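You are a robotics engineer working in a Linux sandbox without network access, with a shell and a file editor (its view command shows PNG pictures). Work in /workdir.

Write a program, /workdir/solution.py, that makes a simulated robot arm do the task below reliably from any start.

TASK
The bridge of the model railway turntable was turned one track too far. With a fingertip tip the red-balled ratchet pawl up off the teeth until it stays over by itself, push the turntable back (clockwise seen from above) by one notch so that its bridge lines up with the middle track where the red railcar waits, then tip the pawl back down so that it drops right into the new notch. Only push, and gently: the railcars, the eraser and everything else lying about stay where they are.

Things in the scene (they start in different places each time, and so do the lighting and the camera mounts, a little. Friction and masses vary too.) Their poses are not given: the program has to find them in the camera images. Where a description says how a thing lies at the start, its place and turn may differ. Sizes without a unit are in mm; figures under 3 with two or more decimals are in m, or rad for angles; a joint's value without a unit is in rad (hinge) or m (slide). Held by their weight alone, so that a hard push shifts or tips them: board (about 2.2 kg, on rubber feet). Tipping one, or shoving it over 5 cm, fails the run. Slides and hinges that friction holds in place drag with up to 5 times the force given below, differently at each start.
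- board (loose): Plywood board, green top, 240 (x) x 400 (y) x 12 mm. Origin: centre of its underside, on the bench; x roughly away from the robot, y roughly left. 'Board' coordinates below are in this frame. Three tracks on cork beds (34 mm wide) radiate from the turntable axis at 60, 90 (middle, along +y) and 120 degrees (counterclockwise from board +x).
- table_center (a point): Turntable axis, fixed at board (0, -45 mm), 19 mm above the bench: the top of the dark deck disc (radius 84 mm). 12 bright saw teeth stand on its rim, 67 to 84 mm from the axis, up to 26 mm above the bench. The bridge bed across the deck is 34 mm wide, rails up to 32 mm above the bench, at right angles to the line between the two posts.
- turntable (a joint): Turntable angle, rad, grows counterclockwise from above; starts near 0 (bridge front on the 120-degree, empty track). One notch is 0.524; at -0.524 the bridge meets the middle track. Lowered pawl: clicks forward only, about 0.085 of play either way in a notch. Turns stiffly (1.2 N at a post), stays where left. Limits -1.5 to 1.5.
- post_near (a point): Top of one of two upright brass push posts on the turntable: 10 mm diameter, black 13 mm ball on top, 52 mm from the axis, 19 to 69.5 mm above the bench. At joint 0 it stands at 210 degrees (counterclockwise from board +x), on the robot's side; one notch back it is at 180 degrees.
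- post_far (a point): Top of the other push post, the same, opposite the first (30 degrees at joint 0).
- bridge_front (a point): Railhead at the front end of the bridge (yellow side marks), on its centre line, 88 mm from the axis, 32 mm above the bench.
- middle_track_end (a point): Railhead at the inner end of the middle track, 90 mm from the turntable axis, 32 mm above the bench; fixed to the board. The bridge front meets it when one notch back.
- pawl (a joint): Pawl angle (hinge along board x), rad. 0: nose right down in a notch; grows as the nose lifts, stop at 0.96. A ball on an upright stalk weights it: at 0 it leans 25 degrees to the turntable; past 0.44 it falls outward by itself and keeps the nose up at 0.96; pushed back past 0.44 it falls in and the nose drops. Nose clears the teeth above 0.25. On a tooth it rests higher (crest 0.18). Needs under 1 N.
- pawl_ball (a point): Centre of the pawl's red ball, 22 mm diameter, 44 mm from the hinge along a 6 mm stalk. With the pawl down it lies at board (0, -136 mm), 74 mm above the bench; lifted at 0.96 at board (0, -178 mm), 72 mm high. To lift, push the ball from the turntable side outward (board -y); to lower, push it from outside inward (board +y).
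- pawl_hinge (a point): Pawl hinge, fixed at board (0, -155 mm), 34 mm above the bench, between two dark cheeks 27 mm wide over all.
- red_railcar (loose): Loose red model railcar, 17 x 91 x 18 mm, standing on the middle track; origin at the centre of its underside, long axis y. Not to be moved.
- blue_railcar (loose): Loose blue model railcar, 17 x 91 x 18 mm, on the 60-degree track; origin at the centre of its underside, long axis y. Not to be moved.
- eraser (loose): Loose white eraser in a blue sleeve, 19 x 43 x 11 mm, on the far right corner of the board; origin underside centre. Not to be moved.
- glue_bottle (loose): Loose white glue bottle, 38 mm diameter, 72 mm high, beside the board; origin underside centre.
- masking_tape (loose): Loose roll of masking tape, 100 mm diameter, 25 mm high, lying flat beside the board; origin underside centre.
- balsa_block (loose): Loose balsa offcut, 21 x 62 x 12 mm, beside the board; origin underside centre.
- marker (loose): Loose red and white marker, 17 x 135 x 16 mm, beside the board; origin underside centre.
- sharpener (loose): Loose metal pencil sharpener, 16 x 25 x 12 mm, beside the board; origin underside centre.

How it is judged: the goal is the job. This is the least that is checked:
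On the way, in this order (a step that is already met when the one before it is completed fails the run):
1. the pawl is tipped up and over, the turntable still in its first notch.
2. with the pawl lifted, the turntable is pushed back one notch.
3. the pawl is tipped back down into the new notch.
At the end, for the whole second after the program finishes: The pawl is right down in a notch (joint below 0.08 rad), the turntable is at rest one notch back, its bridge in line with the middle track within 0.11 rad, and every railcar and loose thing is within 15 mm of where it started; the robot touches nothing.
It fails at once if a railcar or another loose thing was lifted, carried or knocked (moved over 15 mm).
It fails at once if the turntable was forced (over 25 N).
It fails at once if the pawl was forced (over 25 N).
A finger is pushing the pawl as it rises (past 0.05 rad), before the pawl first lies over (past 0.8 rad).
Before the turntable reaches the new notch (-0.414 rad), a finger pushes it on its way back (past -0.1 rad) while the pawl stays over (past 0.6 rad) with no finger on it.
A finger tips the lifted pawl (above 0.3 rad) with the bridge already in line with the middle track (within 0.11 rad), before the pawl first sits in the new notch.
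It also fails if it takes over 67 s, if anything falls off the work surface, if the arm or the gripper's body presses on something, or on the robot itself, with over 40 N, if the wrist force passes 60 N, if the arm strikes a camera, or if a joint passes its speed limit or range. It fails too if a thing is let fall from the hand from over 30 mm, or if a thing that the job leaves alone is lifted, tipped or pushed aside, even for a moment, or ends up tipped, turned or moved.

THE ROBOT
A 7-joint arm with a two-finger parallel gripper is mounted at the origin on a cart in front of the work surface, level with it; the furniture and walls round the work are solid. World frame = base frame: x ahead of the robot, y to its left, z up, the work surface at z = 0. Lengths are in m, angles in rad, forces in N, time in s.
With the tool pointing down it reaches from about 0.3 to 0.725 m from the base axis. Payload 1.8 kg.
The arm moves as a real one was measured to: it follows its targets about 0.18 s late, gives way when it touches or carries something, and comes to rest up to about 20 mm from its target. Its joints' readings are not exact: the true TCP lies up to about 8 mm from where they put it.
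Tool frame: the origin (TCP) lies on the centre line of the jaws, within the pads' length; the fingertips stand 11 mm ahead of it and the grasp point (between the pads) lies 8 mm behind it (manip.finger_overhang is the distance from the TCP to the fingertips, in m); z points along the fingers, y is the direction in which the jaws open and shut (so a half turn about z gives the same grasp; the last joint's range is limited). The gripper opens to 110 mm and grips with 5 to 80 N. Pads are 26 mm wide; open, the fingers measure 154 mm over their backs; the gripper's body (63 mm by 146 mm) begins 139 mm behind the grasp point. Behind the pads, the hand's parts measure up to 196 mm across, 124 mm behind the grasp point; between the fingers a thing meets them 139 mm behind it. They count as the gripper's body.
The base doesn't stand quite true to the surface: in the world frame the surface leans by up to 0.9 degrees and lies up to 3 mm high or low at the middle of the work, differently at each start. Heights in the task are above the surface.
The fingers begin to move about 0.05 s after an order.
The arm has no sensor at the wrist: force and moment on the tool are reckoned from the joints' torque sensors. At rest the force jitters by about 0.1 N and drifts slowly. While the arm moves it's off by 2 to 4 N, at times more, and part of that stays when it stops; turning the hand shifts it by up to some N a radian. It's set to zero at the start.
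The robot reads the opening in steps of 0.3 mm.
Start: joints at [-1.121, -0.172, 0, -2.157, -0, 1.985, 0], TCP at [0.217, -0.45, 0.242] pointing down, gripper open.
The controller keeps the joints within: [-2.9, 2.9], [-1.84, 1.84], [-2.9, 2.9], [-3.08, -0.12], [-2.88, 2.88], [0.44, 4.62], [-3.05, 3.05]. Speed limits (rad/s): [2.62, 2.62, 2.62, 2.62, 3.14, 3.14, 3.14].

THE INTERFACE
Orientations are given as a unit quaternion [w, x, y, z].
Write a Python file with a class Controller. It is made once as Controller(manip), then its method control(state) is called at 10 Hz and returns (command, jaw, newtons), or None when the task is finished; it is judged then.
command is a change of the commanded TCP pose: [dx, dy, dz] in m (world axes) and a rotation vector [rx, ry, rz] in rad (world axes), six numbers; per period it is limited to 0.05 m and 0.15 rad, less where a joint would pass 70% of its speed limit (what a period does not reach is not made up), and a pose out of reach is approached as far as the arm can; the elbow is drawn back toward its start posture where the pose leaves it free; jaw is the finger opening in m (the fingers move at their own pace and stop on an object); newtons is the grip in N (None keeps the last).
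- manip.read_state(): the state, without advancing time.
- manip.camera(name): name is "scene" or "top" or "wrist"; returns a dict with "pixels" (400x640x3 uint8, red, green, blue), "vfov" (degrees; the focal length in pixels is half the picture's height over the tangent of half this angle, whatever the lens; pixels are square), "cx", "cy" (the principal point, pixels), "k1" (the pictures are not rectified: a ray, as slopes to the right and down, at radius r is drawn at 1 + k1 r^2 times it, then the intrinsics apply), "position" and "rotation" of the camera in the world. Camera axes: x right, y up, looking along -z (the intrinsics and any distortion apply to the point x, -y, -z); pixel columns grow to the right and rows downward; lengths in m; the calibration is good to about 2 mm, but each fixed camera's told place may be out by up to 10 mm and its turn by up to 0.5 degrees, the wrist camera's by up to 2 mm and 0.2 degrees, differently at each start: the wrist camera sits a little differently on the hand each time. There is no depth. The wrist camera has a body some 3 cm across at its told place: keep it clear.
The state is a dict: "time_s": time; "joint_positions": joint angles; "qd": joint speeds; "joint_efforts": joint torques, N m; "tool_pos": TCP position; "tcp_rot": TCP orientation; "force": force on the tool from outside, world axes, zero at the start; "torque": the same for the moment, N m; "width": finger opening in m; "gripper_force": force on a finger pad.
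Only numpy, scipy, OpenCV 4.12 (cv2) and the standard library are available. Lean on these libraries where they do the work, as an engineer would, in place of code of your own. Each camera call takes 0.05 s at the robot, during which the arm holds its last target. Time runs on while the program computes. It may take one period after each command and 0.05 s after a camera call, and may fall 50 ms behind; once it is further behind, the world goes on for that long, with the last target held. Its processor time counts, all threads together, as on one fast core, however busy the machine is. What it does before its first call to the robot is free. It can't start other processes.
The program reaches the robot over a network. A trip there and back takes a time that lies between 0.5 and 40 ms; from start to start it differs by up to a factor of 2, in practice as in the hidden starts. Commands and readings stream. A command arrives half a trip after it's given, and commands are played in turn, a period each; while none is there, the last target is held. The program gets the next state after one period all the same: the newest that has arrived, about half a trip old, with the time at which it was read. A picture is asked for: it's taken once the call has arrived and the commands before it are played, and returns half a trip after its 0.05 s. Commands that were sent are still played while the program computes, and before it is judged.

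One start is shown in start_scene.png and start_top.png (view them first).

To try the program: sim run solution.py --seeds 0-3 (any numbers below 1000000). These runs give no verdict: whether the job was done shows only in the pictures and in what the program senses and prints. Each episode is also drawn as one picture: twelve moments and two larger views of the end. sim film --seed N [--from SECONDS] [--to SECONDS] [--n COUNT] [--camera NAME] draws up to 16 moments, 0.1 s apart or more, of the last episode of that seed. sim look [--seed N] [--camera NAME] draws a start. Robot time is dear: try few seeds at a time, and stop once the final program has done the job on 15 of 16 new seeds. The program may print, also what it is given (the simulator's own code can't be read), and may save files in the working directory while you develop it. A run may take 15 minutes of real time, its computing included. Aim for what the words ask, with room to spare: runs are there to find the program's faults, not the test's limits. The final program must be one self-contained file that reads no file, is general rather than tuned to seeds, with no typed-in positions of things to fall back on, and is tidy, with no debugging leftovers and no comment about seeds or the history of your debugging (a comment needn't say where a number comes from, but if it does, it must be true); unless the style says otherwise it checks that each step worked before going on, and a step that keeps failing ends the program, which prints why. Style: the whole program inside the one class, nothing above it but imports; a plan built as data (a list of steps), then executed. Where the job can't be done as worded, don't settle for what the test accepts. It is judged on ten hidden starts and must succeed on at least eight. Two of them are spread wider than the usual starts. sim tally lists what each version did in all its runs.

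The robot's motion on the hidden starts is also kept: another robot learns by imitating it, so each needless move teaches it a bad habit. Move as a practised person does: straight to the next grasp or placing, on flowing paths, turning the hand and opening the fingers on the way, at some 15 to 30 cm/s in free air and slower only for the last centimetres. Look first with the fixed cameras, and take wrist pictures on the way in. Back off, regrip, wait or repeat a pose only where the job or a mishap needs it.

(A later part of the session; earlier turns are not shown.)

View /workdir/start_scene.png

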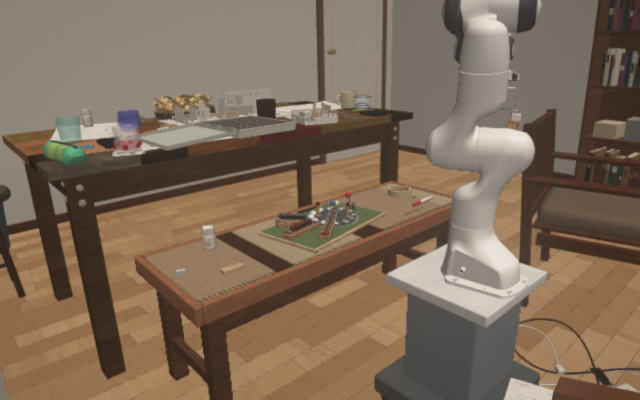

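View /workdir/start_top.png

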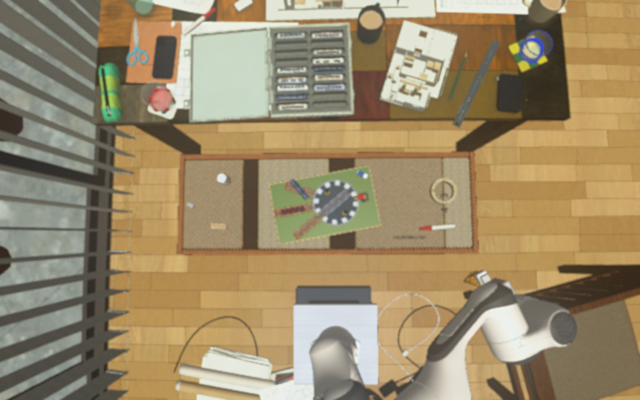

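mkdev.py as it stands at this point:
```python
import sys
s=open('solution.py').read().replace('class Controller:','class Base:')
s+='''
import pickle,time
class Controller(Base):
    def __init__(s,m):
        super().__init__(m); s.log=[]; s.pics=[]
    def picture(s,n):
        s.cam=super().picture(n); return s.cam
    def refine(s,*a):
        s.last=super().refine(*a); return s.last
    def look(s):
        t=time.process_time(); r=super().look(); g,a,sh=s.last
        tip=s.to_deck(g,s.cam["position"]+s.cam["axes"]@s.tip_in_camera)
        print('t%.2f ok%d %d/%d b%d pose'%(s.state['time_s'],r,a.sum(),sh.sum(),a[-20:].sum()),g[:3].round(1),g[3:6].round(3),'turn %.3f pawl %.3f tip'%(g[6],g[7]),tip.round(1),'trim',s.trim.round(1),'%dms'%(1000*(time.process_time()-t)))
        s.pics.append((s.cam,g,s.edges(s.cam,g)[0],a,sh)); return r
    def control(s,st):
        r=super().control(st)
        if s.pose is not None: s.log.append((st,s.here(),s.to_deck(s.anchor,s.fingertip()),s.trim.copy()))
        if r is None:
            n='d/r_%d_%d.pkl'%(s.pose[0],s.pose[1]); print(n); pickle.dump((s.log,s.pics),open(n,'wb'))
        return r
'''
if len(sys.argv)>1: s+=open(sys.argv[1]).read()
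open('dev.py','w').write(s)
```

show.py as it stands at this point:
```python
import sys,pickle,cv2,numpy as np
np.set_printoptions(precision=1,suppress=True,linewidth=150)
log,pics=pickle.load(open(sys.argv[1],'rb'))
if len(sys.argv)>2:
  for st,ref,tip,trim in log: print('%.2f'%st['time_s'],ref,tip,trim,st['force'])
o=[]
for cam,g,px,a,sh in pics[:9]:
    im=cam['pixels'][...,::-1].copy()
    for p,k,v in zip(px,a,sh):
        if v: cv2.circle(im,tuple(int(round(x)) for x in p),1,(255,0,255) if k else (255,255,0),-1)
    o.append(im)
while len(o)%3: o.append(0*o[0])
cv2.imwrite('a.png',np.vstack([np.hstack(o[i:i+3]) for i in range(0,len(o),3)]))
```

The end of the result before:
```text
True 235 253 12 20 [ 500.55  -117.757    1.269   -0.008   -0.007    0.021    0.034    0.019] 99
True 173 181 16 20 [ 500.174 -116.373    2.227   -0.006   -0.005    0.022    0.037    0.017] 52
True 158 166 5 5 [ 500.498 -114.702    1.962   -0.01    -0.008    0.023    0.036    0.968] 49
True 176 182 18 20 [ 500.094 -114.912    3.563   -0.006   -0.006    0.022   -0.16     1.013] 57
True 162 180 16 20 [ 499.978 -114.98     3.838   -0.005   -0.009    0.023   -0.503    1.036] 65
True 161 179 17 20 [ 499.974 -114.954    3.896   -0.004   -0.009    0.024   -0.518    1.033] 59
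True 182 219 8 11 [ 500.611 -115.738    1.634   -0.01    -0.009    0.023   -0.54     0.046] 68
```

```bash
cd /workdir; python3 mkdev.py; sim run dev.py --seeds 1-4
```

```text
seed 1: ran (28.3 s, 0.28 s of it while the program computed)
  peaks (forces smoothed over 0.04 s; joint_speed as a share of its limit): {'wrist_N': 12.0, 'joint_speed': 0.18}
  printed:
    t3.04 ok1 246/254 b20 pose [536.2 130.7   1.1] [-0.016 -0.001  0.002] turn -0.015 pawl 0.025 tip [-50.  -91.4 152.5] trim [2.1 5.7 0.2] 164ms
    t3.58 ok1 183/188 b20 pose [535.2 132.5   1.3] [-0.012 -0.001  0.004] turn -0.015 pawl 0.022 tip [-11.6 -54.3 129.5] trim [11.2  3.9 -1.6] 27ms
    t5.64 ok1 162/166 b6 pose [535.  133.6   1.2] [-0.017 -0.001  0.003] turn -0.013 pawl 0.977 tip [   0.8 -104.4   69.1] trim [-10.7   2.5   6. ] 30ms
    t7.31 ok1 178/183 b20 pose [534.3 134.3   2.4] [-0.012  0.002  0.002] turn -0.016 pawl 1.024 tip [-52.5 -42.3  49.9] trim [ 9.1 15.3 -2.1] 52ms
    t8.97 ok1 162/179 b20 pose [533.7 134.8   2.7] [-0.008 -0.     0.003] turn -0.661 pawl 1.023 tip [-50.5 -12.9  46.4] trim [-1.3  5.1 -1.3] 34ms
    t9.15 ok1 165/179 b20 pose [533.8 134.9   2.9] [-0.008 -0.002  0.004] turn -0.663 pawl 1.018 tip [-50.5 -13.9  46.2] trim [-1.6  4.7 -0.2] 34ms
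    t9.32 ok1 166/180 b20 pose [533.8 134.8   2.8] [-0.008 -0.     0.003] turn -0.661 pawl 1.018 tip [-50.5 -14.4  46.1] trim [-2.   4.4  1. ] 52ms
    t9.48 ok1 164/180 b20 pose [533.8 134.8   2.8] [-0.009 -0.001  0.003] turn -0.662 pawl 1.018 tip [-50.4 -14.6  46.1] trim [-2.4  4.2  2.1] 62ms
    Could not push the turntable back: turntable at -0.662 rad, pawl at 1.018 rad.
    t12.15 ok1 154/170 b13 pose [533.1 135.2   3. ] [-0.006 -0.005  0.004] turn -0.663 pawl 1.017 tip [-47.3  34.2  43.6] trim [ 1.7 -0.4  1.2] 61ms
    t13.53 ok1 169/178 b20 pose [533.2 134.8   2.9] [-0.007 -0.001  0.004] turn -0.569 pawl 1.025 tip [-50.7  16.2  53.3] trim [ -8.5 -12.2  -2.4] 37ms
    t13.99 ok1 167/178 b19 pose [533.2 134.7   2.6] [-0.006 -0.001  0.004] turn -0.537 pawl 1.034 tip [-50.9  14.6  53.4] trim [ -9.9 -12.8  -5.8] 46ms
    t17.86 ok0 21/215 b0 pose [533.  132.4   5. ] [0.002 0.    0.116] turn -0.431 pawl 0.960 tip [ -17.2 -118.8  101.5] trim [-6.1 -4.  10.9] 68ms
    t18.02 ok0 37/194 b0 pose [514.9 136.8   4.9] [-0.043  0.023  0.058] turn 0.066 pawl 0.000 tip [   6.6 -133.7  108.7] trim [-5.7 -4.   8.3] 95ms
    t18.20 ok0 53/202 b0 pose [514.6 136.1   5.9] [-0.056 -0.001  0.059] turn -0.489 pawl 0.000 tip [   9.8 -135.4  107.5] trim [-5.3 -3.8  6. ] 88ms
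    t18.37 ok0 53/202 b0 pose [514.4 137.8   5.4] [-0.05  -0.003  0.062] turn -0.480 pawl 0.000 tip [   9.7 -136.6  108.6] trim [-4.8 -3.7  3.9] 98ms
    Could not tip the pawl down: the wrist camera does not make out the turntable.
    t22.03 ok0 56/198 b0 pose [513.9 138.4   0.8] [-0.001 -0.008  0.075] turn -0.552 pawl 0.000 tip [   7.4 -124.8  105.9] trim [-5.6 -3.6 10.8] 112ms
    t22.20 ok0 48/198 b0 pose [514.1 138.6   0.8] [ 0.001 -0.016  0.075] turn -0.546 pawl 0.000 tip [  10.3 -127.9  118.4] trim [-5.4 -3.7  8.1] 77ms
    t22.37 ok0 56/198 b0 pose [514.2 136.3   5.9] [-0.073  0.003  0.061] turn -0.478 pawl 0.000 tip [  10.3 -134.4  105.4] trim [-5.2 -3.7  5.9] 89ms
    t22.54 ok0 55/197 b0 pose [514.3 136.2   5.5] [-0.069  0.004  0.063] turn -0.478 pawl 0.000 tip [  10.  -134.   106.2] trim [-4.9 -3.9  3.7] 91ms
    Could not tip the pawl down: the wrist camera does not make out the turntable.
    t26.21 ok0 49/198 b0 pose [5.140e+02 1.385e+02 3.000e-01] [ 0.002 -0.008  0.076] turn -0.556 pawl 0.000 tip [   7.1 -124.9  106.7] trim [-5.6 -3.3 10.8] 80ms
    t26.38 ok0 53/198 b0 pose [514.3 138.1   1.3] [-0.001 -0.01   0.073] turn -0.547 pawl 0.000 tip [   9.8 -127.7  117.7] trim [-5.4 -3.4  8.1] 78ms
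    t26.54 ok0 54/198 b0 pose [514.3 137.4   4.6] [-0.046 -0.002  0.065] turn -0.497 pawl 0.000 tip [  10.2 -132.6  110.1] trim [-5.2 -3.5  5.9] 117ms
    t26.72 ok0 58/198 b0 pose [514.3 136.    5.1] [-0.065  0.003  0.062] turn -0.485 pawl 0.000 tip [  10.1 -133.2  107.1] trim [-4.9 -3.6  3.7] 110ms
    Could not tip the pawl down: the wrist camera does not make out the turntable.
    Giving up after 3 tries to tip the pawl down.
    d/r_533_134.pkl
seed 2: ran (23.47 s, 0.26 s of it while the program computed)
  peaks (forces smoothed over 0.04 s; joint_speed as a share of its limit): {'wrist_N': 19.18, 'joint_speed': 0.16}
  printed:
    t2.44 ok1 234/251 b11 pose [557.  -62.6  -2.3] [-0.004 -0.017 -0.234] turn 0.020 pawl 0.014 tip [-37.2 -93.1 162.5] trim [ 3.4  4.7 -0.5] 365ms
    t2.98 ok1 168/181 b11 pose [556.2 -61.3  -1.3] [-0.002 -0.013 -0.235] turn 0.023 pawl 0.009 tip [ -5.8 -53.  129.2] trim [10.1 -0.3 -3.6] 29ms
    t5.16 ok0 154/164 b3 pose [556.3 -60.   -1.5] [-0.006 -0.016 -0.234] turn 0.024 pawl 0.953 tip [   1.8 -106.4   69.5] trim [-10.6   6.2   6.3] 38ms
    t5.34 ok1 165/173 b7 pose [556.3 -60.1  -1.4] [-0.006 -0.015 -0.235] turn 0.025 pawl 0.969 tip [  -1.  -106.1   69.5] trim [-9.9  6.4  6.2] 171ms
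    t7.03 ok1 174/185 b12 pose [ 5.558e+02 -5.950e+01  1.000e-01] [-0.004 -0.013 -0.233] turn 0.010 pawl 0.999 tip [-54.  -41.1  51.2] trim [12.5 12.1 -3.6] 45ms
    t8.70 ok1 156/175 b12 pose [554.8 -59.1   0.6] [ 0.    -0.013 -0.234] turn -0.800 pawl 1.002 tip [-43.  -13.8  44.7] trim [-2.3  4.4  4.3] 75ms
    t8.88 ok1 163/175 b15 pose [554.8 -59.2   0.6] [ 0.001 -0.014 -0.235] turn -0.799 pawl 1.035 tip [-45.7 -14.2  46.5] trim [-3.8  4.4  5.2] 52ms
    t9.05 ok1 164/177 b16 pose [554.9 -59.3   0.7] [ 0.001 -0.017 -0.234] turn -0.801 pawl 1.031 tip [-48.  -14.2  48.6] trim [-4.8  4.3  5.4] 63ms
    t9.23 ok1 160/179 b13 pose [554.9 -59.4   0.6] [ 0.001 -0.015 -0.235] turn -0.800 pawl 1.033 tip [-50.2 -14.6  50. ] trim [-5.1  4.2  5.3] 80ms
    Could not push the turntable back: turntable at -0.800 rad, pawl at 1.033 rad.
    t12.02 ok1 158/167 b8 pose [554.  -58.8   1.4] [ 0.003 -0.018 -0.232] turn -0.803 pawl 1.091 tip [-45.4  40.7  42.4] trim [ 1.5 -1.8  0.9] 56ms
    t14.10 ok1 164/179 b12 pose [554.2 -59.2   0.6] [ 0.    -0.015 -0.232] turn -0.485 pawl 1.045 tip [-50.8  13.8  53.4] trim [-12.7  -3.1  -5.4] 54ms
    t14.28 ok1 168/180 b15 pose [554.3 -59.2   0.7] [ 0.002 -0.014 -0.233] turn -0.484 pawl 1.044 tip [-51.1  14.1  52.8] trim [-13.   -2.5  -6.2] 42ms
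    t14.45 ok1 164/181 b13 pose [554.2 -59.3   0.6] [ 0.001 -0.015 -0.232] turn -0.485 pawl 1.041 tip [-51.6  14.5  52.1] trim [-13.   -2.2  -6.7] 67ms
    t14.62 ok1 168/181 b13 pose [554.3 -59.2   0.7] [ 0.001 -0.016 -0.232] turn -0.485 pawl 1.037 tip [-52.2  14.9  51.4] trim [-12.9  -2.1  -7. ] 39ms
    Could not push the turntable back: turntable at -0.485 rad, pawl at 1.037 rad.
    t17.31 ok1 168/182 b15 pose [ 5.551e+02 -5.940e+01  4.000e-01] [-0.001 -0.012 -0.235] turn -0.480 pawl 1.026 tip [-55.4 -28.5  41.8] trim [5.3 6.2 1.2] 42ms
    t18.29 ok1 164/176 b16 pose [554.9 -59.2   0.6] [ 0.001 -0.013 -0.234] turn -0.513 pawl 1.028 tip [-46.7 -16.2  49.7] trim [ 0.1 12.   8.3] 56ms
    t22.07 ok1 202/224 b9 pose [556.4 -61.7  -1.5] [-0.009 -0.016 -0.235] turn -0.515 pawl 0.050 tip [  -5.7 -121.7  104.4] trim [-7.2 -0.8 11.6] 51ms
    Done: turntable at -0.515 rad, pawl at 0.050 rad.
    d/r_556_-61.pkl
seed 3: ran (26.26 s, 0.32 s of it while the program computed)
  peaks (forces smoothed over 0.04 s; joint_speed as a share of its limit): {'wrist_N': 8.87, 'joint_speed': 0.23}
  printed:
    t2.28 ok1 230/243 b16 pose [ 562.  -148.2   -2. ] [-0.018 -0.018  0.23 ] turn -0.038 pawl 0.022 tip [-65.7 -72.4 163.9] trim [ 3.8  3.2 -0.8] 336ms
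    t2.82 ok1 171/184 b14 pose [ 561.6 -146.4   -1.1] [-0.014 -0.016  0.23 ] turn -0.035 pawl 0.020 tip [-10.2 -52.1 129.4] trim [10.  -1.4 -1.5] 82ms
    t4.78 ok1 158/167 b5 pose [ 562.  -144.5   -1.5] [-0.021 -0.022  0.231] turn -0.036 pawl 0.968 tip [  -0.6 -102.    69.6] trim [1.4 2.1 1.2] 53ms
    t6.45 ok1 166/179 b13 pose [ 561.4 -144.7   -0.6] [-0.018 -0.018  0.233] turn -0.080 pawl 1.012 tip [-48.5 -36.7  51.5] trim [-5.4 12.2  3.3] 52ms
    t8.22 ok1 158/181 b10 pose [ 5.613e+02 -1.450e+02  1.000e-01] [-0.014 -0.022  0.234] turn -0.599 pawl 1.005 tip [-52.9 -11.   50.8] trim [ 2.9  7.7 -3.3] 41ms
    t8.38 ok1 160/179 b15 pose [ 5.612e+02 -1.450e+02  1.000e-01] [-0.015 -0.023  0.233] turn -0.597 pawl 1.032 tip [-52.6 -11.   50.5] trim [ 3.5  6.9 -3.6] 79ms
    t8.55 ok1 162/180 b14 pose [ 5.612e+02 -1.450e+02  1.000e-01] [-0.014 -0.022  0.233] turn -0.598 pawl 1.036 tip [-52.6 -11.2  50.2] trim [ 3.9  6.  -3.6] 52ms
    t8.72 ok1 162/180 b14 pose [ 5.612e+02 -1.450e+02  1.000e-01] [-0.016 -0.022  0.233] turn -0.597 pawl 1.032 tip [-52.5 -11.4  50.1] trim [ 4.3  5.2 -3.7] 76ms
    Could not push the turntable back: turntable at -0.597 rad, pawl at 1.032 rad.
    t11.39 ok1 155/171 b8 pose [ 561.  -144.8    1. ] [-0.015 -0.024  0.235] turn -0.600 pawl 1.072 tip [-56.1  32.6  40.6] trim [ 6.6 -2.8  1.4] 59ms
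    t12.26 ok1 162/179 b13 pose [ 561.1 -145.     0.7] [-0.015 -0.025  0.235] turn -0.493 pawl 1.047 tip [-49.7  15.7  50. ] trim [ 3.9 -9.1  5.1] 43ms
    t16.02 ok1 131/216 b5 pose [ 561.8 -145.3   -2.6] [-0.016 -0.021  0.23 ] turn -0.128 pawl 0.202 tip [   1.  -123.1  104.8] trim [-6.2 -1.9 10.6] 42ms
    t16.19 ok1 139/222 b9 pose [ 561.9 -145.5   -2.9] [-0.02  -0.023  0.229] turn -0.130 pawl 0.209 tip [   1.4 -127.6  117.2] trim [-6.6 -1.6  8.3] 43ms
    t16.36 ok1 138/222 b9 pose [ 562.  -145.6   -2.8] [-0.019 -0.024  0.229] turn -0.131 pawl 0.204 tip [   0.9 -128.3  118.8] trim [-6.9 -1.3  6. ] 53ms
    t16.53 ok1 141/222 b10 pose [ 561.9 -145.6   -2.8] [-0.02  -0.023  0.229] turn -0.131 pawl 0.205 tip [   0.7 -128.4  118.7] trim [-7.1 -1.2  3.6] 55ms
    Could not tip the pawl down: turntable at -0.131 rad, pawl at 0.205 rad.
    t20.10 ok0 125/208 b2 pose [ 561.8 -145.2   -2.7] [-0.014 -0.018  0.231] turn -0.130 pawl 0.201 tip [   2.3 -121.   102.2] trim [-7.7 -0.7 10.3] 48ms
    t20.27 ok0 132/216 b4 pose [ 561.9 -145.4   -2.8] [-0.017 -0.017  0.229] turn -0.129 pawl 0.210 tip [   0.7 -123.2  113.9] trim [-7.8 -1.1  8.3] 87ms
    t20.43 ok1 134/220 b5 pose [ 562.  -145.5   -2.6] [-0.015 -0.019  0.23 ] turn -0.129 pawl 0.204 tip [  -0.5 -123.9  116.3] trim [-7.7 -1.2  6.4] 96ms
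    t20.60 ok1 135/221 b8 pose [ 562.  -145.5   -2.7] [-0.02  -0.021  0.229] turn -0.130 pawl 0.211 tip [  -0.3 -124.6  115.8] trim [-7.5 -1.3  4.7] 42ms
    Could not tip the pawl down: turntable at -0.130 rad, pawl at 0.211 rad.
    t24.18 ok0 126/207 b4 pose [ 561.9 -145.2   -2.7] [-0.013 -0.021  0.231] turn -0.130 pawl 0.202 tip [   2.7 -120.9  102.2] trim [-7.6 -0.5 10.3] 58ms
    t24.34 ok1 131/216 b5 pose [ 561.9 -145.4   -2.9] [-0.017 -0.021  0.23 ] turn -0.130 pawl 0.205 tip [   1.1 -123.2  114.1] trim [-7.6 -0.9  8.3] 144ms
    t24.51 ok1 137/220 b7 pose [ 562.  -145.5   -2.7] [-0.016 -0.022  0.23 ] turn -0.130 pawl 0.202 tip [ 1.000e-01 -1.240e+02  1.164e+02] trim [-7.6 -0.9  6.4] 48ms
    t24.68 ok1 136/221 b6 pose [ 562.  -145.5   -2.9] [-0.019 -0.021  0.229] turn -0.129 pawl 0.210 tip [  -0.2 -124.5  116.1] trim [-7.4 -1.1  4.6] 68ms
    Could not tip the pawl down: turntable at -0.129 rad, pawl at 0.210 rad.
    Giving up after 3 tries to tip the pawl down.
    d/r_562_-145.pkl
seed 4: ran (12.38 s, 0.28 s of it while the program computed)
  peaks (forces smoothed over 0.04 s; joint_speed as a share of its limit): {'wrist_N': 5.92, 'joint_speed': 0.16}
  printed:
    t2.77 ok1 244/253 b20 pose [559.7  44.1   2. ] [-0.015 -0.007 -0.248] turn 0.015 pawl 0.020 tip [ -46.7 -104.3  154.3] trim [ 2.8  5.6 -0.1] 328ms
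    t3.30 ok1 181/188 b17 pose [559.   46.1   2.5] [-0.012 -0.005 -0.247] turn 0.016 pawl 0.021 tip [-12.  -57.3 129.7] trim [12.9  3.  -2.1] 79ms
    t5.38 ok1 162/169 b6 pose [559.   47.1   2.8] [-0.014 -0.007 -0.247] turn 0.017 pawl 0.967 tip [-1.00e-01 -1.04e+02  6.96e+01] trim [-10.1   3.6   5.8] 74ms
    t7.05 ok1 178/180 b20 pose [558.3  48.3   4. ] [-0.01  -0.003 -0.248] turn -0.167 pawl 1.017 tip [-50.9 -35.5  47.6] trim [11.7  9.8 -0.5] 32ms
    t7.42 ok1 175/178 b20 pose [557.9  48.5   4.2] [-0.008 -0.004 -0.247] turn -0.544 pawl 1.025 tip [-49.5 -16.1  48.1] trim [10.3  8.   0.5] 62ms
    t11.00 ok1 195/222 b10 pose [559.7  46.3   2.1] [-0.015 -0.01  -0.246] turn -0.601 pawl 0.035 tip [  -2.8 -122.   105.6] trim [-5.2  1.6 11.5] 50ms
    Done: turntable at -0.601 rad, pawl at 0.035 rad.
    d/r_559_46.pkl
seed 1 drawn, picture: /workdir/pics/film_15_1.png
seed 2 drawn, picture: /workdir/pics/film_15_2.png
seed 3 drawn, picture: /workdir/pics/film_15_3.png
seed 4 drawn, picture: /workdir/pics/film_15_4.png
4 run
```

```bash
cd /workdir; python3 show.py d/r_533_134.pkl v | sed -n 28,88p; echo; python3 show.py d/r_556_-61.pkl v | sed -n 24,84p; echo;  python3 show.py d/r_559_46.pkl v | sed -n 50,110p
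```

```text
3.04 [-12.8 -68.9 136.4] [ -48.8 -100.8  155.3] [2.1 5.7 0.2] [2.6 5.8 0.3]
3.27 [ -6.2 -58.6 128.5] [-33.1 -69.5 142. ] [ 6.6  3.8 -0.3] [ 2.1  5.7 -0. ]
3.38 [ -1.6 -51.4 119.5] [-29.7 -64.3 138.3] [ 9.6  3.5 -0.5] [0.5 5.8 0.4]
3.48 [  0.  -48.9 110. ] [-22.8 -60.4 135.4] [11.2  3.9 -1.6] [2.1 5.8 1.7]
3.58 [ -0.  -48.9 101.1] [-13.1 -55.4 130.7] [11.2  3.9 -1.6] [2.8 6.2 1.9]
3.74 [ -0.  -49.   92.3] [ -0.5 -47.  115.8] [10.5  2.7 -3. ] [ 2.6  6.6 -0.7]
3.84 [  0.  -49.2  83.5] [  2.5 -44.9 106.1] [ 9.6  1.5 -2.8] [1.4 6.3 0.2]
3.94 [  0.  -49.6  74.9] [  4.1 -45.3  97.3] [ 8.3  0.7 -2. ] [3.1 5.6 2.1]
4.04 [ -0.  -50.3  66.5] [  5.7 -46.5  89.6] [ 6.6  0.4 -1.8] [ 1.4  6.6 -0.6]
4.14 [  0.  -51.8  58.7] [  7.  -47.8  82.1] [ 4.6  0.1 -2.2] [2.2 6.1 0.1]
4.24 [ -0.  -57.4  57.2] [  6.9 -48.9  74.3] [ 2.9 -0.1 -2.6] [2.4 5.4 0.2]
4.34 [ -0.  -62.5  58. ] [  5.6 -49.9  66.1] [ 1.9 -0.4 -2.6] [-0.1  6.5 -0.8]
4.44 [  0.  -66.8  59. ] [  3.3 -51.8  58.7] [ 1.5 -1.2 -1.8] [ 2.2  4.6 -0.9]
4.54 [  0.  -70.8  60.4] [  1.2 -56.   54.3] [ 1.6 -1.7 -0.4] [ 1.7  5.7 -1.4]
4.64 [  0.  -74.6  61.8] [  0.8 -61.6  53.1] [ 1.5 -1.9  1.1] [1.5 4.9 1.2]
4.74 [  0.  -78.2  63.5] [  1.6 -66.9  53.2] [ 0.8 -1.8  2.8] [2.2 7.8 0.9]
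4.84 [  0.  -81.8  65.1] [  2.9 -71.1  54.9] [-0.2 -1.9  4.1] [2.8 6.4 1.8]
4.94 [  0.  -85.6  66.3] [  4.6 -75.7  57.2] [-1.7 -1.6  5.2] [ 2.5  5.  -0.1]
5.04 [ -0.  -89.4  67.3] [  6.5 -80.5  59.9] [-3.6 -1.   5.9] [2.1 7.1 0.5]
5.14 [  0.  -93.2  68.1] [  8.1 -85.1  62.8] [-5.9 -0.2  6.2] [3.6 7.2 1.6]
5.24 [  0.  -97.1  68.7] [  8.5 -89.5  65.2] [-8.1  0.6  6.3] [2.1 7.6 0.2]
5.34 [  -0.  -101.1   69.2] [  7.4 -93.1  67. ] [-9.7  1.3  6.2] [2.  6.3 0.6]
5.44 [  -0.  -103.4   69.5] [  5.3 -96.4  68.1] [-10.6   1.8   6.2] [1.6 4.4 1.3]
5.54 [  -0.  -103.4   69.5] [  3.  -99.5  68.9] [-10.9   2.1   6.1] [ 3.4  5.8 -0.2]
5.64 [  -2.4 -103.4   69.7] [   1.  -103.1   69.3] [-10.7   2.5   6. ] [0.6 5.2 0. ]
5.81 [  -9.3 -103.1   70.2] [  -0.9 -106.1   69.8] [-10.5   3.1   5.8] [1.7 4.2 0.5]
5.91 [ -20.9 -101.9   70.5] [  -1.8 -105.8   69.8] [-10.5   3.5   5.7] [1.8 5.6 0.5]
6.01 [-35.6 -97.6  69.3] [  -4.3 -104.5   69.4] [-11.1   3.4   5.9] [1.2 4.7 0.1]
6.11 [-44.6 -87.9  64.5] [ -10.5 -102.7   68.8] [-12.    3.2   6.4] [ 2.7  5.5 -1.4]
6.21 [-45.4 -77.1  58.4] [ -21.5 -100.    68.1] [-12.    3.2   6.4] [1.9 5.1 0.6]
6.31 [-45.4 -67.6  53.9] [-36.  -95.2  67.2] [-12.    3.2   6.4] [ 1.9  4.2 -0.7]
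6.41 [-45.4 -59.4  51.1] [-47.7 -87.6  65.7] [-9.6  4.1  5.1] [1.7 5.  1. ]
6.51 [-45.4 -52.4  50. ] [-54.  -78.3  63. ] [-6.7  4.9  3.4] [3.4 3.6 0.6]
6.61 [-45.7 -46.5  50. ] [-56.5 -68.5  60. ] [-3.5  5.2  1.7] [ 2.4  4.5 -0.5]
6.71 [-46.4 -41.6  50. ] [-56.8 -59.4  58. ] [-0.8  5.2  0. ] [0.3 5.4 0.9]
6.81 [-47.3 -37.2  50. ] [-56.5 -51.9  55.6] [ 1.8  5.1 -1. ] [3.9 6.1 1.1]
6.91 [-48.3 -33.1  50. ] [-56.3 -46.   52.9] [ 4.2  5.2 -1.2] [ 2.2  4.9 -0.8]
7.01 [-49.4 -29.2  50. ] [-55.7 -41.7  50.9] [ 6.2  5.6 -1. ] [ 0.9 -0.9  6.3]
7.11 [-50.5 -25.4  50. ] [-54.6 -42.6  51. ] [ 7.6  8.2 -1.4] [-0.1 -0.6  2.8]
7.21 [-51.6 -22.1  50. ] [-53.8 -42.2  51. ] [ 8.5 11.4 -1.8] [-2.5 -3.3  4.9]
7.31 [-51.7 -20.3  50. ] [-53.  -42.1  50.6] [ 9.1 15.3 -2.1] [-3.6 -4.8  5.7]
7.47 [-51.8 -18.6  50. ] [-52.5 -38.1  50.7] [ 9.5 19.8 -2.7] [-3.7 -4.   4.5]
7.58 [-51.9 -16.8  50. ] [-51.5 -33.1  51.1] [ 9.3 22.2 -3.3] [-1.6 -2.8  4. ]
7.67 [-52.  -15.4  50. ] [-51.  -26.8  50.9] [ 9.  22.7 -3.5] [ 1.  -1.6  3.3]
7.78 [-52.  -15.4  50. ] [-50.2 -19.5  50.8] [ 8.5 21.8 -3.7] [ 1.1 -0.7  4.6]
7.88 [-52.  -15.4  50. ] [-49.3 -13.   50.6] [ 7.7 20.1 -3.8] [ 1.7 -0.7  2.7]
7.97 [-52.  -15.4  50. ] [-48.4  -8.9  50.6] [ 6.6 17.9 -4. ] [ 3.4 -1.6  4.1]
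8.07 [-52.  -15.4  50. ] [-47.9  -8.1  50.5] [ 5.5 16.1 -4.1] [1.8 0.5 5.4]
8.18 [-52.  -15.4  50. ] [-47.8  -8.5  50.4] [ 4.5 14.5 -4.2] [2.3 2.1 5.3]
8.28 [-52.  -15.4  50. ] [-47.8  -8.7  50.4] [ 3.5 12.9 -4.2] [1.7 2.6 5. ]
8.38 [-52.  -15.4  50. ] [-47.8  -8.9  50.4] [ 2.4 11.3 -4.3] [1.9 2.8 4.5]
8.47 [-52.  -15.4  50. ] [-47.8  -9.4  50.2] [ 1.4  9.9 -4.3] [2.1 4.1 3.1]
8.57 [-52.  -15.4  50. ] [-47.9  -9.9  49.7] [ 0.4  8.6 -4.1] [2.  4.1 2.3]
8.68 [-52.  -15.4  50. ] [-48.2 -10.4  49. ] [-0.5  7.5 -3.7] [1.5 4.5 2. ]
8.78 [-52.  -15.4  50. ] [-49.1 -11.   48.2] [-1.1  6.5 -3.1] [2.1 6.3 0.8]
8.88 [-52.  -15.4  50. ] [-50.2 -11.7  47.4] [-1.3  5.7 -2.3] [1.2 5.8 2. ]
8.97 [-52.  -15.4  50. ] [-50.8 -12.5  46.6] [-1.3  5.1 -1.3] [1.  6.4 0.4]
9.15 [-52.  -15.4  50. ] [-50.8 -13.8  46.2] [-1.6  4.7 -0.2] [2.4 4.3 1.2]
9.32 [-52.  -15.4  50. ] [-50.6 -14.3  46.2] [-2.   4.4  1. ] [1.9 5.9 0.9]
9.48 [-52.  -15.4  50. ] [-50.5 -14.5  46.2] [-2.4  4.2  2.1] [2.1 5.4 0.7]
9.65 [-52.  -15.4  52.4] [-50.5 -14.6  46.1] [-2.9  3.9  3.3] [2.1 5.6 1.1]

2.77 [ -1.3 -50.9 119.7] [-19.6 -63.8 144.1] [ 8.5 -0.1 -1.5] [1.2 0.6 0.7]
2.88 [  0.  -48.9 110. ] [-14.5 -59.8 139.3] [ 9.7 -0.1 -2.4] [-1.3  0.1 -0.9]
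2.98 [  0.  -48.9 101.1] [ -8.1 -54.5 131.8] [10.1 -0.3 -3.6] [ 0.4 -0.8 -0.4]
3.16 [ -0.  -49.   92.3] [  0.2 -45.6 112.6] [ 9.5 -1.9 -3.7] [1.2 0.9 0.9]
3.26 [  0.  -49.2  83.5] [  1.8 -44.2 103.6] [ 8.7 -3.1 -3. ] [ 0.2 -0.1  0.6]
3.36 [ -0.  -49.6  74.9] [  3.3 -45.2  96.2] [ 7.6 -3.5 -2.4] [1.4 1.5 0.9]
3.46 [ -0.  -50.3  66.5] [  4.9 -47.2  89.4] [ 6.2 -3.1 -2.4] [1.3 0.4 0.4]
3.56 [  0.  -51.8  58.7] [  6.3 -49.2  82.6] [ 4.5 -2.4 -3.1] [0.9 1.1 1.4]
3.66 [ -0.  -57.4  57.2] [  6.8 -50.5  74.9] [ 2.9 -1.8 -3.7] [-0.5 -0.1 -0.1]
3.76 [  0.  -62.5  58. ] [  5.9 -51.2  66.5] [ 1.6 -1.6 -3.7] [-1.5  0.2  1.9]
3.86 [  0.  -66.8  59. ] [  3.9 -52.5  58.5] [ 0.9 -2.2 -2.7] [0.6 1.  1.1]
3.96 [ -0.  -70.8  60.4] [  1.8 -55.9  53.6] [ 0.7 -2.9 -1.1] [-0.3  0.7 -0.1]
4.06 [ -0.  -74.6  61.8] [  0.8 -61.3  52.3] [ 0.6 -3.2  0.6] [ 2.1  0.1 -0.3]
4.16 [  0.  -78.2  63.5] [  1.3 -66.1  53. ] [ 0.  -3.3  2.2] [-0.4  0.9  1.5]
4.26 [ -0.  -81.8  65.1] [  2.2 -70.7  54.7] [-0.8 -3.2  3.6] [1.2 1.5 0.7]
4.36 [  0.  -85.6  66.3] [  3.2 -76.1  56.6] [-1.6 -2.5  4.9] [2.1 1.6 0.5]
4.46 [ -0.  -89.4  67.3] [  4.2 -81.7  58.8] [-2.5 -1.2  6. ] [1.8 2.9 0.8]
4.56 [  0.  -93.2  68.1] [  5.4 -86.8  61.4] [-3.8  0.5  6.7] [1.1 2.1 1.8]
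4.66 [  0.  -97.1  68.7] [  6.6 -91.1  64.1] [-5.3  2.1  7. ] [ 0.3  0.3 -0.4]
4.76 [   0.  -101.1   69.2] [  7.7 -94.5  66.6] [-7.1  3.5  6.9] [ 0.9  1.4 -1.5]
4.86 [  -0.  -103.4   69.5] [  7.8 -97.3  68.4] [-8.9  4.6  6.6] [ 2.   0.7 -0.4]
4.96 [  -0.  -103.4   69.5] [  6.6 -99.9  69.4] [-10.1   5.2   6.4] [ 0.9  0.2 -0.3]
5.06 [  -0.  -103.4   69.5] [   4.5 -102.6   69.7] [-10.7   5.6   6.3] [ 0.7  0.8 -1.1]
5.16 [  -0.  -103.4   69.5] [   2.1 -104.6   69.8] [-10.6   6.2   6.3] [ 1.5 -0.   0.4]
5.34 [  -2.4 -103.4   69.7] [  -1.  -105.4   69.6] [-9.9  6.4  6.2] [-0.1 -0.   0.7]
5.53 [  -9.7 -103.1   70.2] [  -1.7 -104.3   69.7] [-9.6  6.2  6. ] [-1.2  0.7  0.5]
5.62 [ -21.7 -101.8   70.5] [  -2.1 -104.    69.6] [-9.7  6.1  6. ] [-0.6  0.1  1.2]
5.72 [-36.4 -96.9  68.9] [  -4.1 -103.6   69.3] [-10.5   6.2   6.3] [ 1.3 -0.6  1.4]
5.83 [-44.1 -86.7  63.4] [ -10.  -102.9   68.8] [-11.7   6.6   6.7] [ 0.7 -1.4  2.1]
5.92 [-44.4 -76.   57.3] [ -21.1 -101.1   68.1] [-11.7   6.6   6.7] [ 0.  -0.8  0.4]
6.03 [-44.4 -66.8  53. ] [-35.8 -96.5  67.1] [-11.7   6.6   6.7] [ 1.9 -0.2 -0.4]
6.12 [-44.4 -58.8  50.6] [-47.3 -88.2  65.3] [-8.9  7.6  5.2] [-0.7 -1.2  1. ]
6.22 [-44.4 -52.   50. ] [-53.6 -78.1  62.3] [-5.6  7.7  3.5] [ 0.9 -0.3  0.6]
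6.33 [-44.9 -46.5  50. ] [-56.  -67.8  58.9] [-2.4  7.1  2.1] [ 1.  -1.6 -0.7]
6.42 [-45.8 -41.6  50. ] [-56.3 -58.1  57. ] [0.3 6.  0.7] [-0.3  0.5 -0.1]
6.53 [-46.9 -37.2  50. ] [-55.3 -50.   55.6] [ 2.4  4.9 -0.5] [-1.5 -1.2 -0.8]
6.62 [-48.  -33.2  50. ] [-54.8 -44.   53.7] [ 4.5  4.  -1. ] [-0.9  1.   0.2]
6.72 [-49.2 -29.3  50. ] [-54.8 -41.7  52.6] [ 6.6  4.3 -1.4] [-3.3 -4.7  4.9]
6.83 [-50.4 -25.5  50. ] [-54.4 -42.1  52.8] [ 8.7  6.2 -2.2] [-2.4 -3.8  3.5]
6.92 [-51.6 -22.1  50. ] [-54.4 -41.6  52.8] [10.6  8.8 -2.9] [-3.7 -5.5  4. ]
7.03 [-51.7 -20.3  50. ] [-54.2 -41.3  52.1] [12.5 12.1 -3.6] [-5.8 -7.3  5.7]
7.20 [-51.8 -18.6  50. ] [-55.5 -38.6  51.4] [15.1 16.7 -4.3] [-12.9  -7.1  11.4]
7.30 [-51.9 -16.8  50. ] [-56.7 -36.2  51.1] [17.6 20.  -4.8] [-12.9  -8.6  12.8]
7.40 [-52.  -15.4  50. ] [-58.3 -32.6  51.2] [20.  22.1 -5.2] [-12.5  -6.1  12.1]
7.50 [-52.  -15.4  50. ] [-58.9 -26.4  51.4] [22.  22.6 -5.6] [-6.5 -5.5  2.5]
7.60 [-52.  -15.4  50. ] [-56.4 -16.9  51.4] [22.2 21.  -6. ] [-4.3 -5.1  4.3]
7.70 [-52.  -15.4  50. ] [-53.   -8.2  50.9] [21.  17.9 -6.1] [-3.1 -4.5  1.6]
7.80 [-52.  -15.4  50. ] [-49.9  -3.1  50. ] [19.  14.4 -6. ] [-3.6 -1.6  1.6]
7.90 [-52.  -15.4  50. ] [-47.6  -2.2  48.9] [16.9 11.5 -5.5] [-3.3 -3.   2.4]
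8.00 [-52.  -15.4  50. ] [-45.3  -3.2  47.6] [14.2  9.4 -4.7] [ 0.1 -1.1  0.9]
8.10 [-52.  -15.4  50. ] [-43.9  -4.1  45.9] [11.4  7.4 -3.4] [0.  0.8 1.7]
8.20 [-52.  -15.4  50. ] [-43.8  -5.6  44.9] [ 9.   5.8 -1.9] [-0.1  1.4 -0. ]
8.30 [-52.  -15.4  50. ] [-43.6  -7.5  44.8] [ 6.5  4.7 -0.7] [-0.6  1.9 -0.7]
8.40 [-52.  -15.4  50. ] [-43.4  -9.6  44.8] [4.2 4.2 0.6] [ 0.3  1.2 -0. ]
8.50 [-52.  -15.4  50. ] [-43.2 -11.5  44.8] [1.8 4.1 1.8] [ 1.9 -0.3 -0.4]
8.60 [-52.  -15.4  50. ] [-43.1 -12.8  44.7] [-0.4  4.2  3.1] [ 0.8 -0.2 -1.2]
8.70 [-52.  -15.4  50. ] [-43.4 -13.7  44.8] [-2.3  4.4  4.3] [ 0.2 -0.3 -1.1]
8.88 [-52.  -15.4  50. ] [-45.8 -14.2  46.3] [-3.8  4.4  5.2] [ 2.4  0.3 -0.3]
9.05 [-52.  -15.4  50. ] [-48.  -14.3  48.4] [-4.8  4.3  5.4] [ 1.1  0.1 -0.9]
9.23 [-52.  -15.4  50. ] [-50.1 -14.6  49.9] [-5.1  4.2  5.3] [ 0.5 -0.9 -1.3]
9.42 [-52.  -15.4  52.4] [-51.6 -15.1  50.5] [-5.1  4.2  5. ] [ 0.1 -0.6 -0.7]

5.55 [  -9.6 -103.1   70.2] [  -1.3 -106.2   70. ] [-9.5  4.4  5.5] [4.5 0.7 0.7]
5.65 [ -21.5 -101.8   70.5] [  -1.9 -106.2   69.8] [-9.4  4.9  5.4] [ 4.4  0.4 -0.5]
5.75 [-36.2 -97.1  69. ] [  -4.2 -105.1   69.3] [-10.1   5.2   5.7] [ 4.1  0.8 -0.2]
5.85 [-44.3 -86.9  63.6] [ -10.1 -103.1   68.6] [-11.2   5.4   6.2] [ 6.1 -1.3  0.4]
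5.95 [-44.6 -76.3  57.5] [ -21.  -100.2   67.9] [-11.2   5.4   6.2] [ 4.3 -2.2 -0.4]
6.05 [-44.6 -67.   53.2] [-35.5 -95.4  67. ] [-11.2   5.4   6.2] [ 5.7 -0.6 -0.6]
6.15 [-44.6 -58.9  50.7] [-47.  -87.8  65.5] [-8.7  6.1  4.7] [ 4.  -2.1 -1.1]
6.25 [-44.6 -52.1  50. ] [-53.3 -78.4  62.7] [-5.5  6.4  2.9] [4.1 0.  3.3]
6.35 [-45.1 -46.5  50. ] [-56.2 -68.7  60. ] [-2.1  6.   1. ] [ 3.1 -3.6  1. ]
6.45 [-46.  -41.6  50. ] [-56.8 -59.8  57.9] [ 0.8  5.4 -0.6] [ 4.1  1.4 -0.2]
6.55 [-47.  -37.2  50. ] [-57.1 -52.6  55.1] [ 3.8  4.9 -1.4] [ 3.1 -0.5  1.5]
6.65 [-48.1 -33.1  50. ] [-56.6 -46.7  52.5] [ 6.3  4.5 -1.5] [ 4.  -2.7  0.4]
6.75 [-49.2 -29.2  50. ] [-55.3 -42.6  50.6] [ 8.3  4.6 -1.3] [ 3.4 -4.5  4.1]
6.85 [-50.4 -25.5  50. ] [-53.8 -41.2  49.6] [ 9.8  6.1 -1.1] [ 1.6 -4.5  3. ]
6.95 [-51.6 -22.1  50. ] [-52.6 -39.5  49.1] [11.   8.1 -0.8] [ 1.1 -5.1  3.2]
7.05 [-51.7 -20.4  50. ] [-51.5 -36.2  48.3] [11.7  9.8 -0.5] [ 0.6 -4.6  2.4]
7.22 [-51.9 -18.7  50. ] [-50.9 -26.   48. ] [11.6  9.9 -0.1] [ 2.8 -3.1  1.7]
7.33 [-52.  -17.3  50. ] [-50.6 -20.8  48. ] [11.1  9.2  0.2] [ 3.8 -1.8  1.2]
7.42 [-52.  -19.8  50.4] [-50.  -16.8  48.2] [10.3  8.   0.5] [ 1.9 -2.1  0.1]
7.60 [-52.  -27.   51.4] [-49.1 -13.1  48.7] [9.1 6.6 0.9] [ 2.  -2.  -1.7]
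7.70 [-52.  -39.2  52.6] [-48.7 -13.2  48.8] [7.8 5.2 1.3] [ 2.6 -0.9 -2. ]
7.80 [-52.  -55.5  53.8] [-47.9 -14.7  48.9] [6.2 3.  1.8] [ 5.3  0.9 -2.5]
7.90 [-52.  -72.3  54.5] [-46.2 -19.8  48.7] [3.6 0.2 2.8] [ 4.1  2.6 -0.5]
8.00 [-52.  -89.1  54.9] [-42.9 -30.1  48.7] [3.6 0.2 2.8] [ 5.4  4.2 -0.8]
8.10 [ -52.  -105.9   55.1] [-39.9 -46.5  49. ] [3.6 0.2 2.8] [ 3.8  0.9 -0.7]
8.20 [ -51.9 -122.7   55.1] [-38.7 -67.4  49.8] [3.6 0.2 2.8] [ 5.8  2.7 -0.5]
8.30 [ -50.8 -139.4   55.1] [-38.6 -88.3  50.9] [3.6 0.2 2.8] [2.9 1.7 1.4]
8.40 [ -48.  -155.6   55.1] [ -39.2 -107.3   52. ] [3.6 0.2 2.8] [ 5.1  1.4 -0.2]
8.50 [ -41.8 -170.    55.1] [ -39.9 -124.5   52.8] [3.6 0.2 2.8] [ 3.9  0.9 -0.3]
8.60 [ -30.1 -177.6   55.1] [ -39.8 -140.8   53.4] [3.6 0.2 2.8] [3.7 0.5 0.3]
8.70 [ -17.7 -176.4   55.1] [ -38.7 -156.7   53.6] [3.6 0.2 2.8] [4.3 0.3 0.8]
8.80 [  -7.3 -174.4   55.1] [ -37.1 -170.9   54.1] [3.5 1.1 3.2] [ 3.2 -0.4  0.5]
8.90 [  -0.  -170.5   55.1] [ -30.8 -179.8   56.7] [5.5 2.5 2.3] [ 3.7 -0.6  2.2]
9.00 [   0.  -164.5   55.6] [ -19.9 -181.4   59.7] [6.9 3.7 0.5] [ 3.4  0.7 -0.8]
9.10 [   0.  -159.6   56.5] [  -8.4 -179.1   60.9] [ 7.   5.2 -1.2] [ 3.8 -0.2  2.3]
9.20 [  -0.  -155.4   57.7] [   0.8 -174.1   59.8] [ 5.7  6.7 -1.9] [ 3.3 -0.1  1.2]
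9.30 [   0.  -151.5   59.2] [   5.5 -167.1   56.8] [ 4.   7.5 -1.4] [ 3.1 -1.7  0.2]
9.40 [  -0.  -147.9   60.9] [   6.2 -159.8   53.7] [2.4 7.7 0.2] [3.4 0.9 1. ]
9.50 [   0.  -144.4   62.8] [   6.5 -155.1   53.7] [0.9 8.1 1.4] [ 3.5 -1.7  1.7]
9.60 [   0.  -140.8   64.5] [   6.9 -152.5   54.8] [-0.7  9.3  2.5] [ 4.1 -3.3  2.3]
9.70 [   0.  -137.2   66. ] [   6.9 -149.2   56.2] [-2.2 10.3  3.9] [ 4.8 -2.9  0.6]
9.80 [  -0.  -133.4   67.2] [   6.2 -144.5   57.9] [-3.6 10.6  5.2] [ 6.3 -3.4  0.4]
9.90 [   0.  -129.6   68.2] [   4.7 -138.8   59.8] [-4.6 10.   6.4] [ 3.3 -0.9  0.7]
10.00 [   0.  -125.7   69. ] [   3.1 -133.    62. ] [-5.4  9.   7.2] [ 3.9 -0.6 -1.4]
10.10 [   0.  -121.8   69.8] [   1.9 -128.2   64.5] [-5.9  7.8  7.7] [ 4.3  0.9 -1. ]
10.20 [  -0.  -119.5   70.2] [   1.  -124.7   66.9] [-6.3  7.   7.7] [4.1 1.8 0.7]
10.30 [  -0.  -119.9   72.2] [   0.5 -122.2   69. ] [-6.4  6.6  7.5] [ 2.7 -0.7  0.9]
10.40 [  -0.  -121.1   78.1] [   0.2 -120.2   70.5] [-6.5  6.4  7.3] [ 2.3 -1.6  0.7]
10.50 [  -0.  -122.7   86.1] [  -0.2 -119.1   71.3] [-6.4  6.1  7.4] [ 2.8 -0.9  1.9]
10.60 [  -0.  -124.3   94.1] [  -0.8 -119.1   72.5] [-6.2  5.6  8.3] [3.  0.4 0.4]
10.70 [  -0.  -125.9  102. ] [  -2.  -119.3   75.8] [-5.7  4.8 10. ] [ 4.   0.1 -1.7]
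10.80 [  -0.  -127.1  108. ] [  -2.5 -119.7   82.3] [-5.3  3.6 11.5] [ 4.6 -0.5 -0.8]
10.90 [  -0.  -127.5  110. ] [  -2.2 -120.6   91.5] [-5.1  2.4 12.1] [2.8 2.5 0.1]
11.00 [  -0.  -127.5  110. ] [  -1.3 -122.4  101.9] [-5.2  1.6 11.5] [ 3.6 -0.1 -0.2]
```

```bash
cd /workdir; cat > idn.py <<'E'
import pickle,sys,glob,numpy as np,cv2
from scipy.spatial.transform import Rotation as Rot
np.set_printoptions(precision=3,suppress=True,linewidth=170)
def fk(q):
    a=[0,0,0,.0825,-.0825,0,.088];d=[.333,0,.316,0,.384,0,0];al=np.array([0,-1,1,1,-1,1,1])*np.pi/2
    T=np.eye(4);Z=[];O=[]
    for i in range(7):
        A=np.eye(4);A[:3,:3]=Rot.from_euler('XZ',[al[i],q[i]]).as_matrix();A[:3,3]=[a[i],-d[i]*np.sin(al[i]),d[i]*np.cos(al[i])];T=T@A;Z.append(T[:3,2]);O.append(T[:3,3])
    p=T[:3,3]+.337*T[:3,2];Z=np.array(Z);O=np.array(O)
    return p,T[:3,:3],np.vstack([np.cross(Z,p-O).T,Z.T])
if __name__=='__main__':
  rows=[]
  for f in sorted(glob.glob('d/h_*')):
    log,_,_=pickle.load(open(f,'rb'))
    t=np.array([l[0]['time_s'] for l in log]); q=np.array([l[0]['joint_positions'] for l in log]); qd=np.array([l[0]['qd'] for l in log])
    E=[]
    for k in range(1,len(log)):
        st=log[k][0]; p,Rm,J=fk(q[k])
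        e=np.r_[log[k-1][1]-st['tool_pos'],(Rot.from_quat(log[k-1][2])*Rot.from_quat(st['tcp_rot'],scalar_first=True).inv()).as_rotvec()]
        E.append(np.linalg.pinv(J)@e)
    E=np.array(E); ims=[]
    for j in range(7):
        im=np.full((260,260,3),255,np.uint8); cv2.line(im,(130,0),(130,260),(200,)*3);cv2.line(im,(0,130),(260,130),(200,)*3)
        pts=np.c_[130+qd[1:,j]*800,130-E[:,j]*2600][30:].astype(np.int32)
        cv2.polylines(im,[pts],False,(200,0,0)); cv2.putText(im,'j%d'%(j+1),(5,20),0,.6,(0,0,0)); ims.append(im)
        m=(abs(qd[1:,j])>.015)&(abs(qd[1:,j])<.2); print(j+1,np.linalg.lstsq(np.c_[np.sign(qd[1:,j]),qd[1:,j],0*t[1:]+1][m],E[m,j])[0])
    rows.append(np.hstack(ims))
  cv2.imwrite('a.png',np.vstack(rows))
E
python3 idn.py
```

View /workdir/a.png

```text
1 [ 0.004  0.072 -0.003]
2 [ 0.024  0.179 -0.017]
3 [-0.001  0.136  0.007]
4 [ 0.014  0.277 -0.   ]
5 [0.018 0.14  0.002]
6 [0.011 0.085 0.011]
7 [0.023 0.133 0.002]
1 [ 0.004  0.107 -0.004]
2 [ 0.022  0.217 -0.016]
3 [-0.003  0.212  0.006]
4 [0.017 0.298 0.001]
5 [ 0.016  0.181 -0.   ]
6 [0.009 0.137 0.009]
7 [0.018 0.209 0.002]
```

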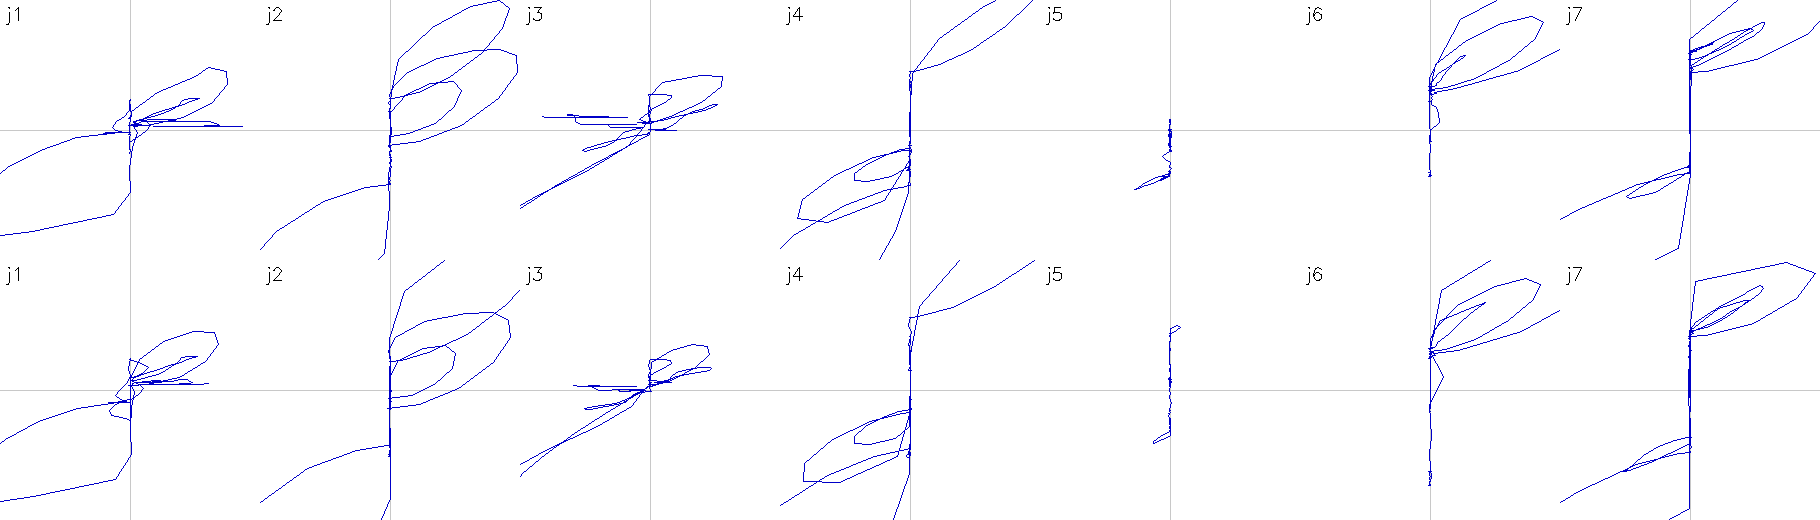

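```bash
cd /workdir; cat > idn2.py <<'E'
from idn import *
from scipy.optimize import least_squares
data=[]
for f in sorted(glob.glob('d/h_*')):
    log,_,_=pickle.load(open(f,'rb'))
    t=np.array([l[0]['time_s'] for l in log]); q=np.array([l[0]['joint_positions'] for l in log]); QT=[q[0]]
    for k in range(1,len(log)):
        x=q[k].copy()
        for _ in range(3):
            p,Rm,J=fk(x); 
            if _==0: off=Rot.from_matrix(Rm).inv()*Rot.from_quat(log[k][0]['tcp_rot'],scalar_first=True)
            x+=np.linalg.pinv(J)@np.r_[log[k-1][1]-p,(Rot.from_quat(log[k-1][2])*(Rot.from_matrix(Rm)*off).inv()).as_rotvec()]
        QT.append(x)
    QT=np.array(QT); T=np.c_[t[1:]-.1+1e-4,t[1:]].ravel(); V=np.stack([QT[:-1],QT[1:]],1).reshape(-1,7)
    data.append((t,q,T,V))
def sim(P,j,D):
    t,q,T,V=D; m,tau,b,bias,dl=P; dt=.01; tt=np.arange(t[26],t[-1],dt); u=np.interp(tt-dl,T,V[:,j])+bias
    x=q[26,j]; v=(q[27,j]-q[25,j])/.2; o=[]
    for ui in u:
        o.append(x); f=m*v/dt+ui-x; v=np.sign(f)*max(abs(f)-b,0)/(m/dt+tau); x+=v*dt
    return np.interp(t[28:],tt,o)-q[28:,j]
for j in range(7):
  for D in data:
    r=least_squares(sim,[.01,.15,.01,0,.03],args=(j,D),bounds=([1e-4,.02,0,-.05,-.05],[.1,.5,.05,.05,.2]),x_scale=[.01,.1,.01,.01,.1],diff_step=None)
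    print(j+1,r.x.round(4).tolist(),'rms %.4f'%r.fun.std())
E
python3 idn2.py
```

```text
1 [0.0324, 0.1454, 0.0016, 0.0014, -0.05] rms 0.0060
1 [0.0261, 0.1597, 0.0044, 0.0026, -0.05] rms 0.0047
2 [0.0042, 0.0865, 0.0127, 0.0085, 0.1906] rms 0.0065
2 [0.0042, 0.1242, 0.0134, 0.0098, 0.1663] rms 0.0064
3 [0.0015, 0.1627, 0.0, -0.0044, -0.05] rms 0.0072
3 [0.0094, 0.1923, 0.0, -0.0034, -0.05] rms 0.0049
4 [0.0084, 0.185, 0.0183, -0.0031, 0.0652] rms 0.0060
4 [0.0153, 0.2399, 0.0208, -0.0055, 0.02] rms 0.0072
5 [0.0027, 0.1553, 0.011, 0.0055, 0.0449] rms 0.0006
5 [0.0047, 0.1469, 0.0197, -0.002, 0.0448] rms 0.0001
6 [0.0064, 0.1199, 0.0151, 0.0004, 0.0785] rms 0.0024
6 [0.0034, 0.0981, 0.0247, 0.0103, 0.11] rms 0.0019
7 [0.0079, 0.1151, 0.0221, -0.0054, 0.0533] rms 0.0031
7 [0.0016, 0.097, 0.021, -0.0007, 0.0957] rms 0.0017
```

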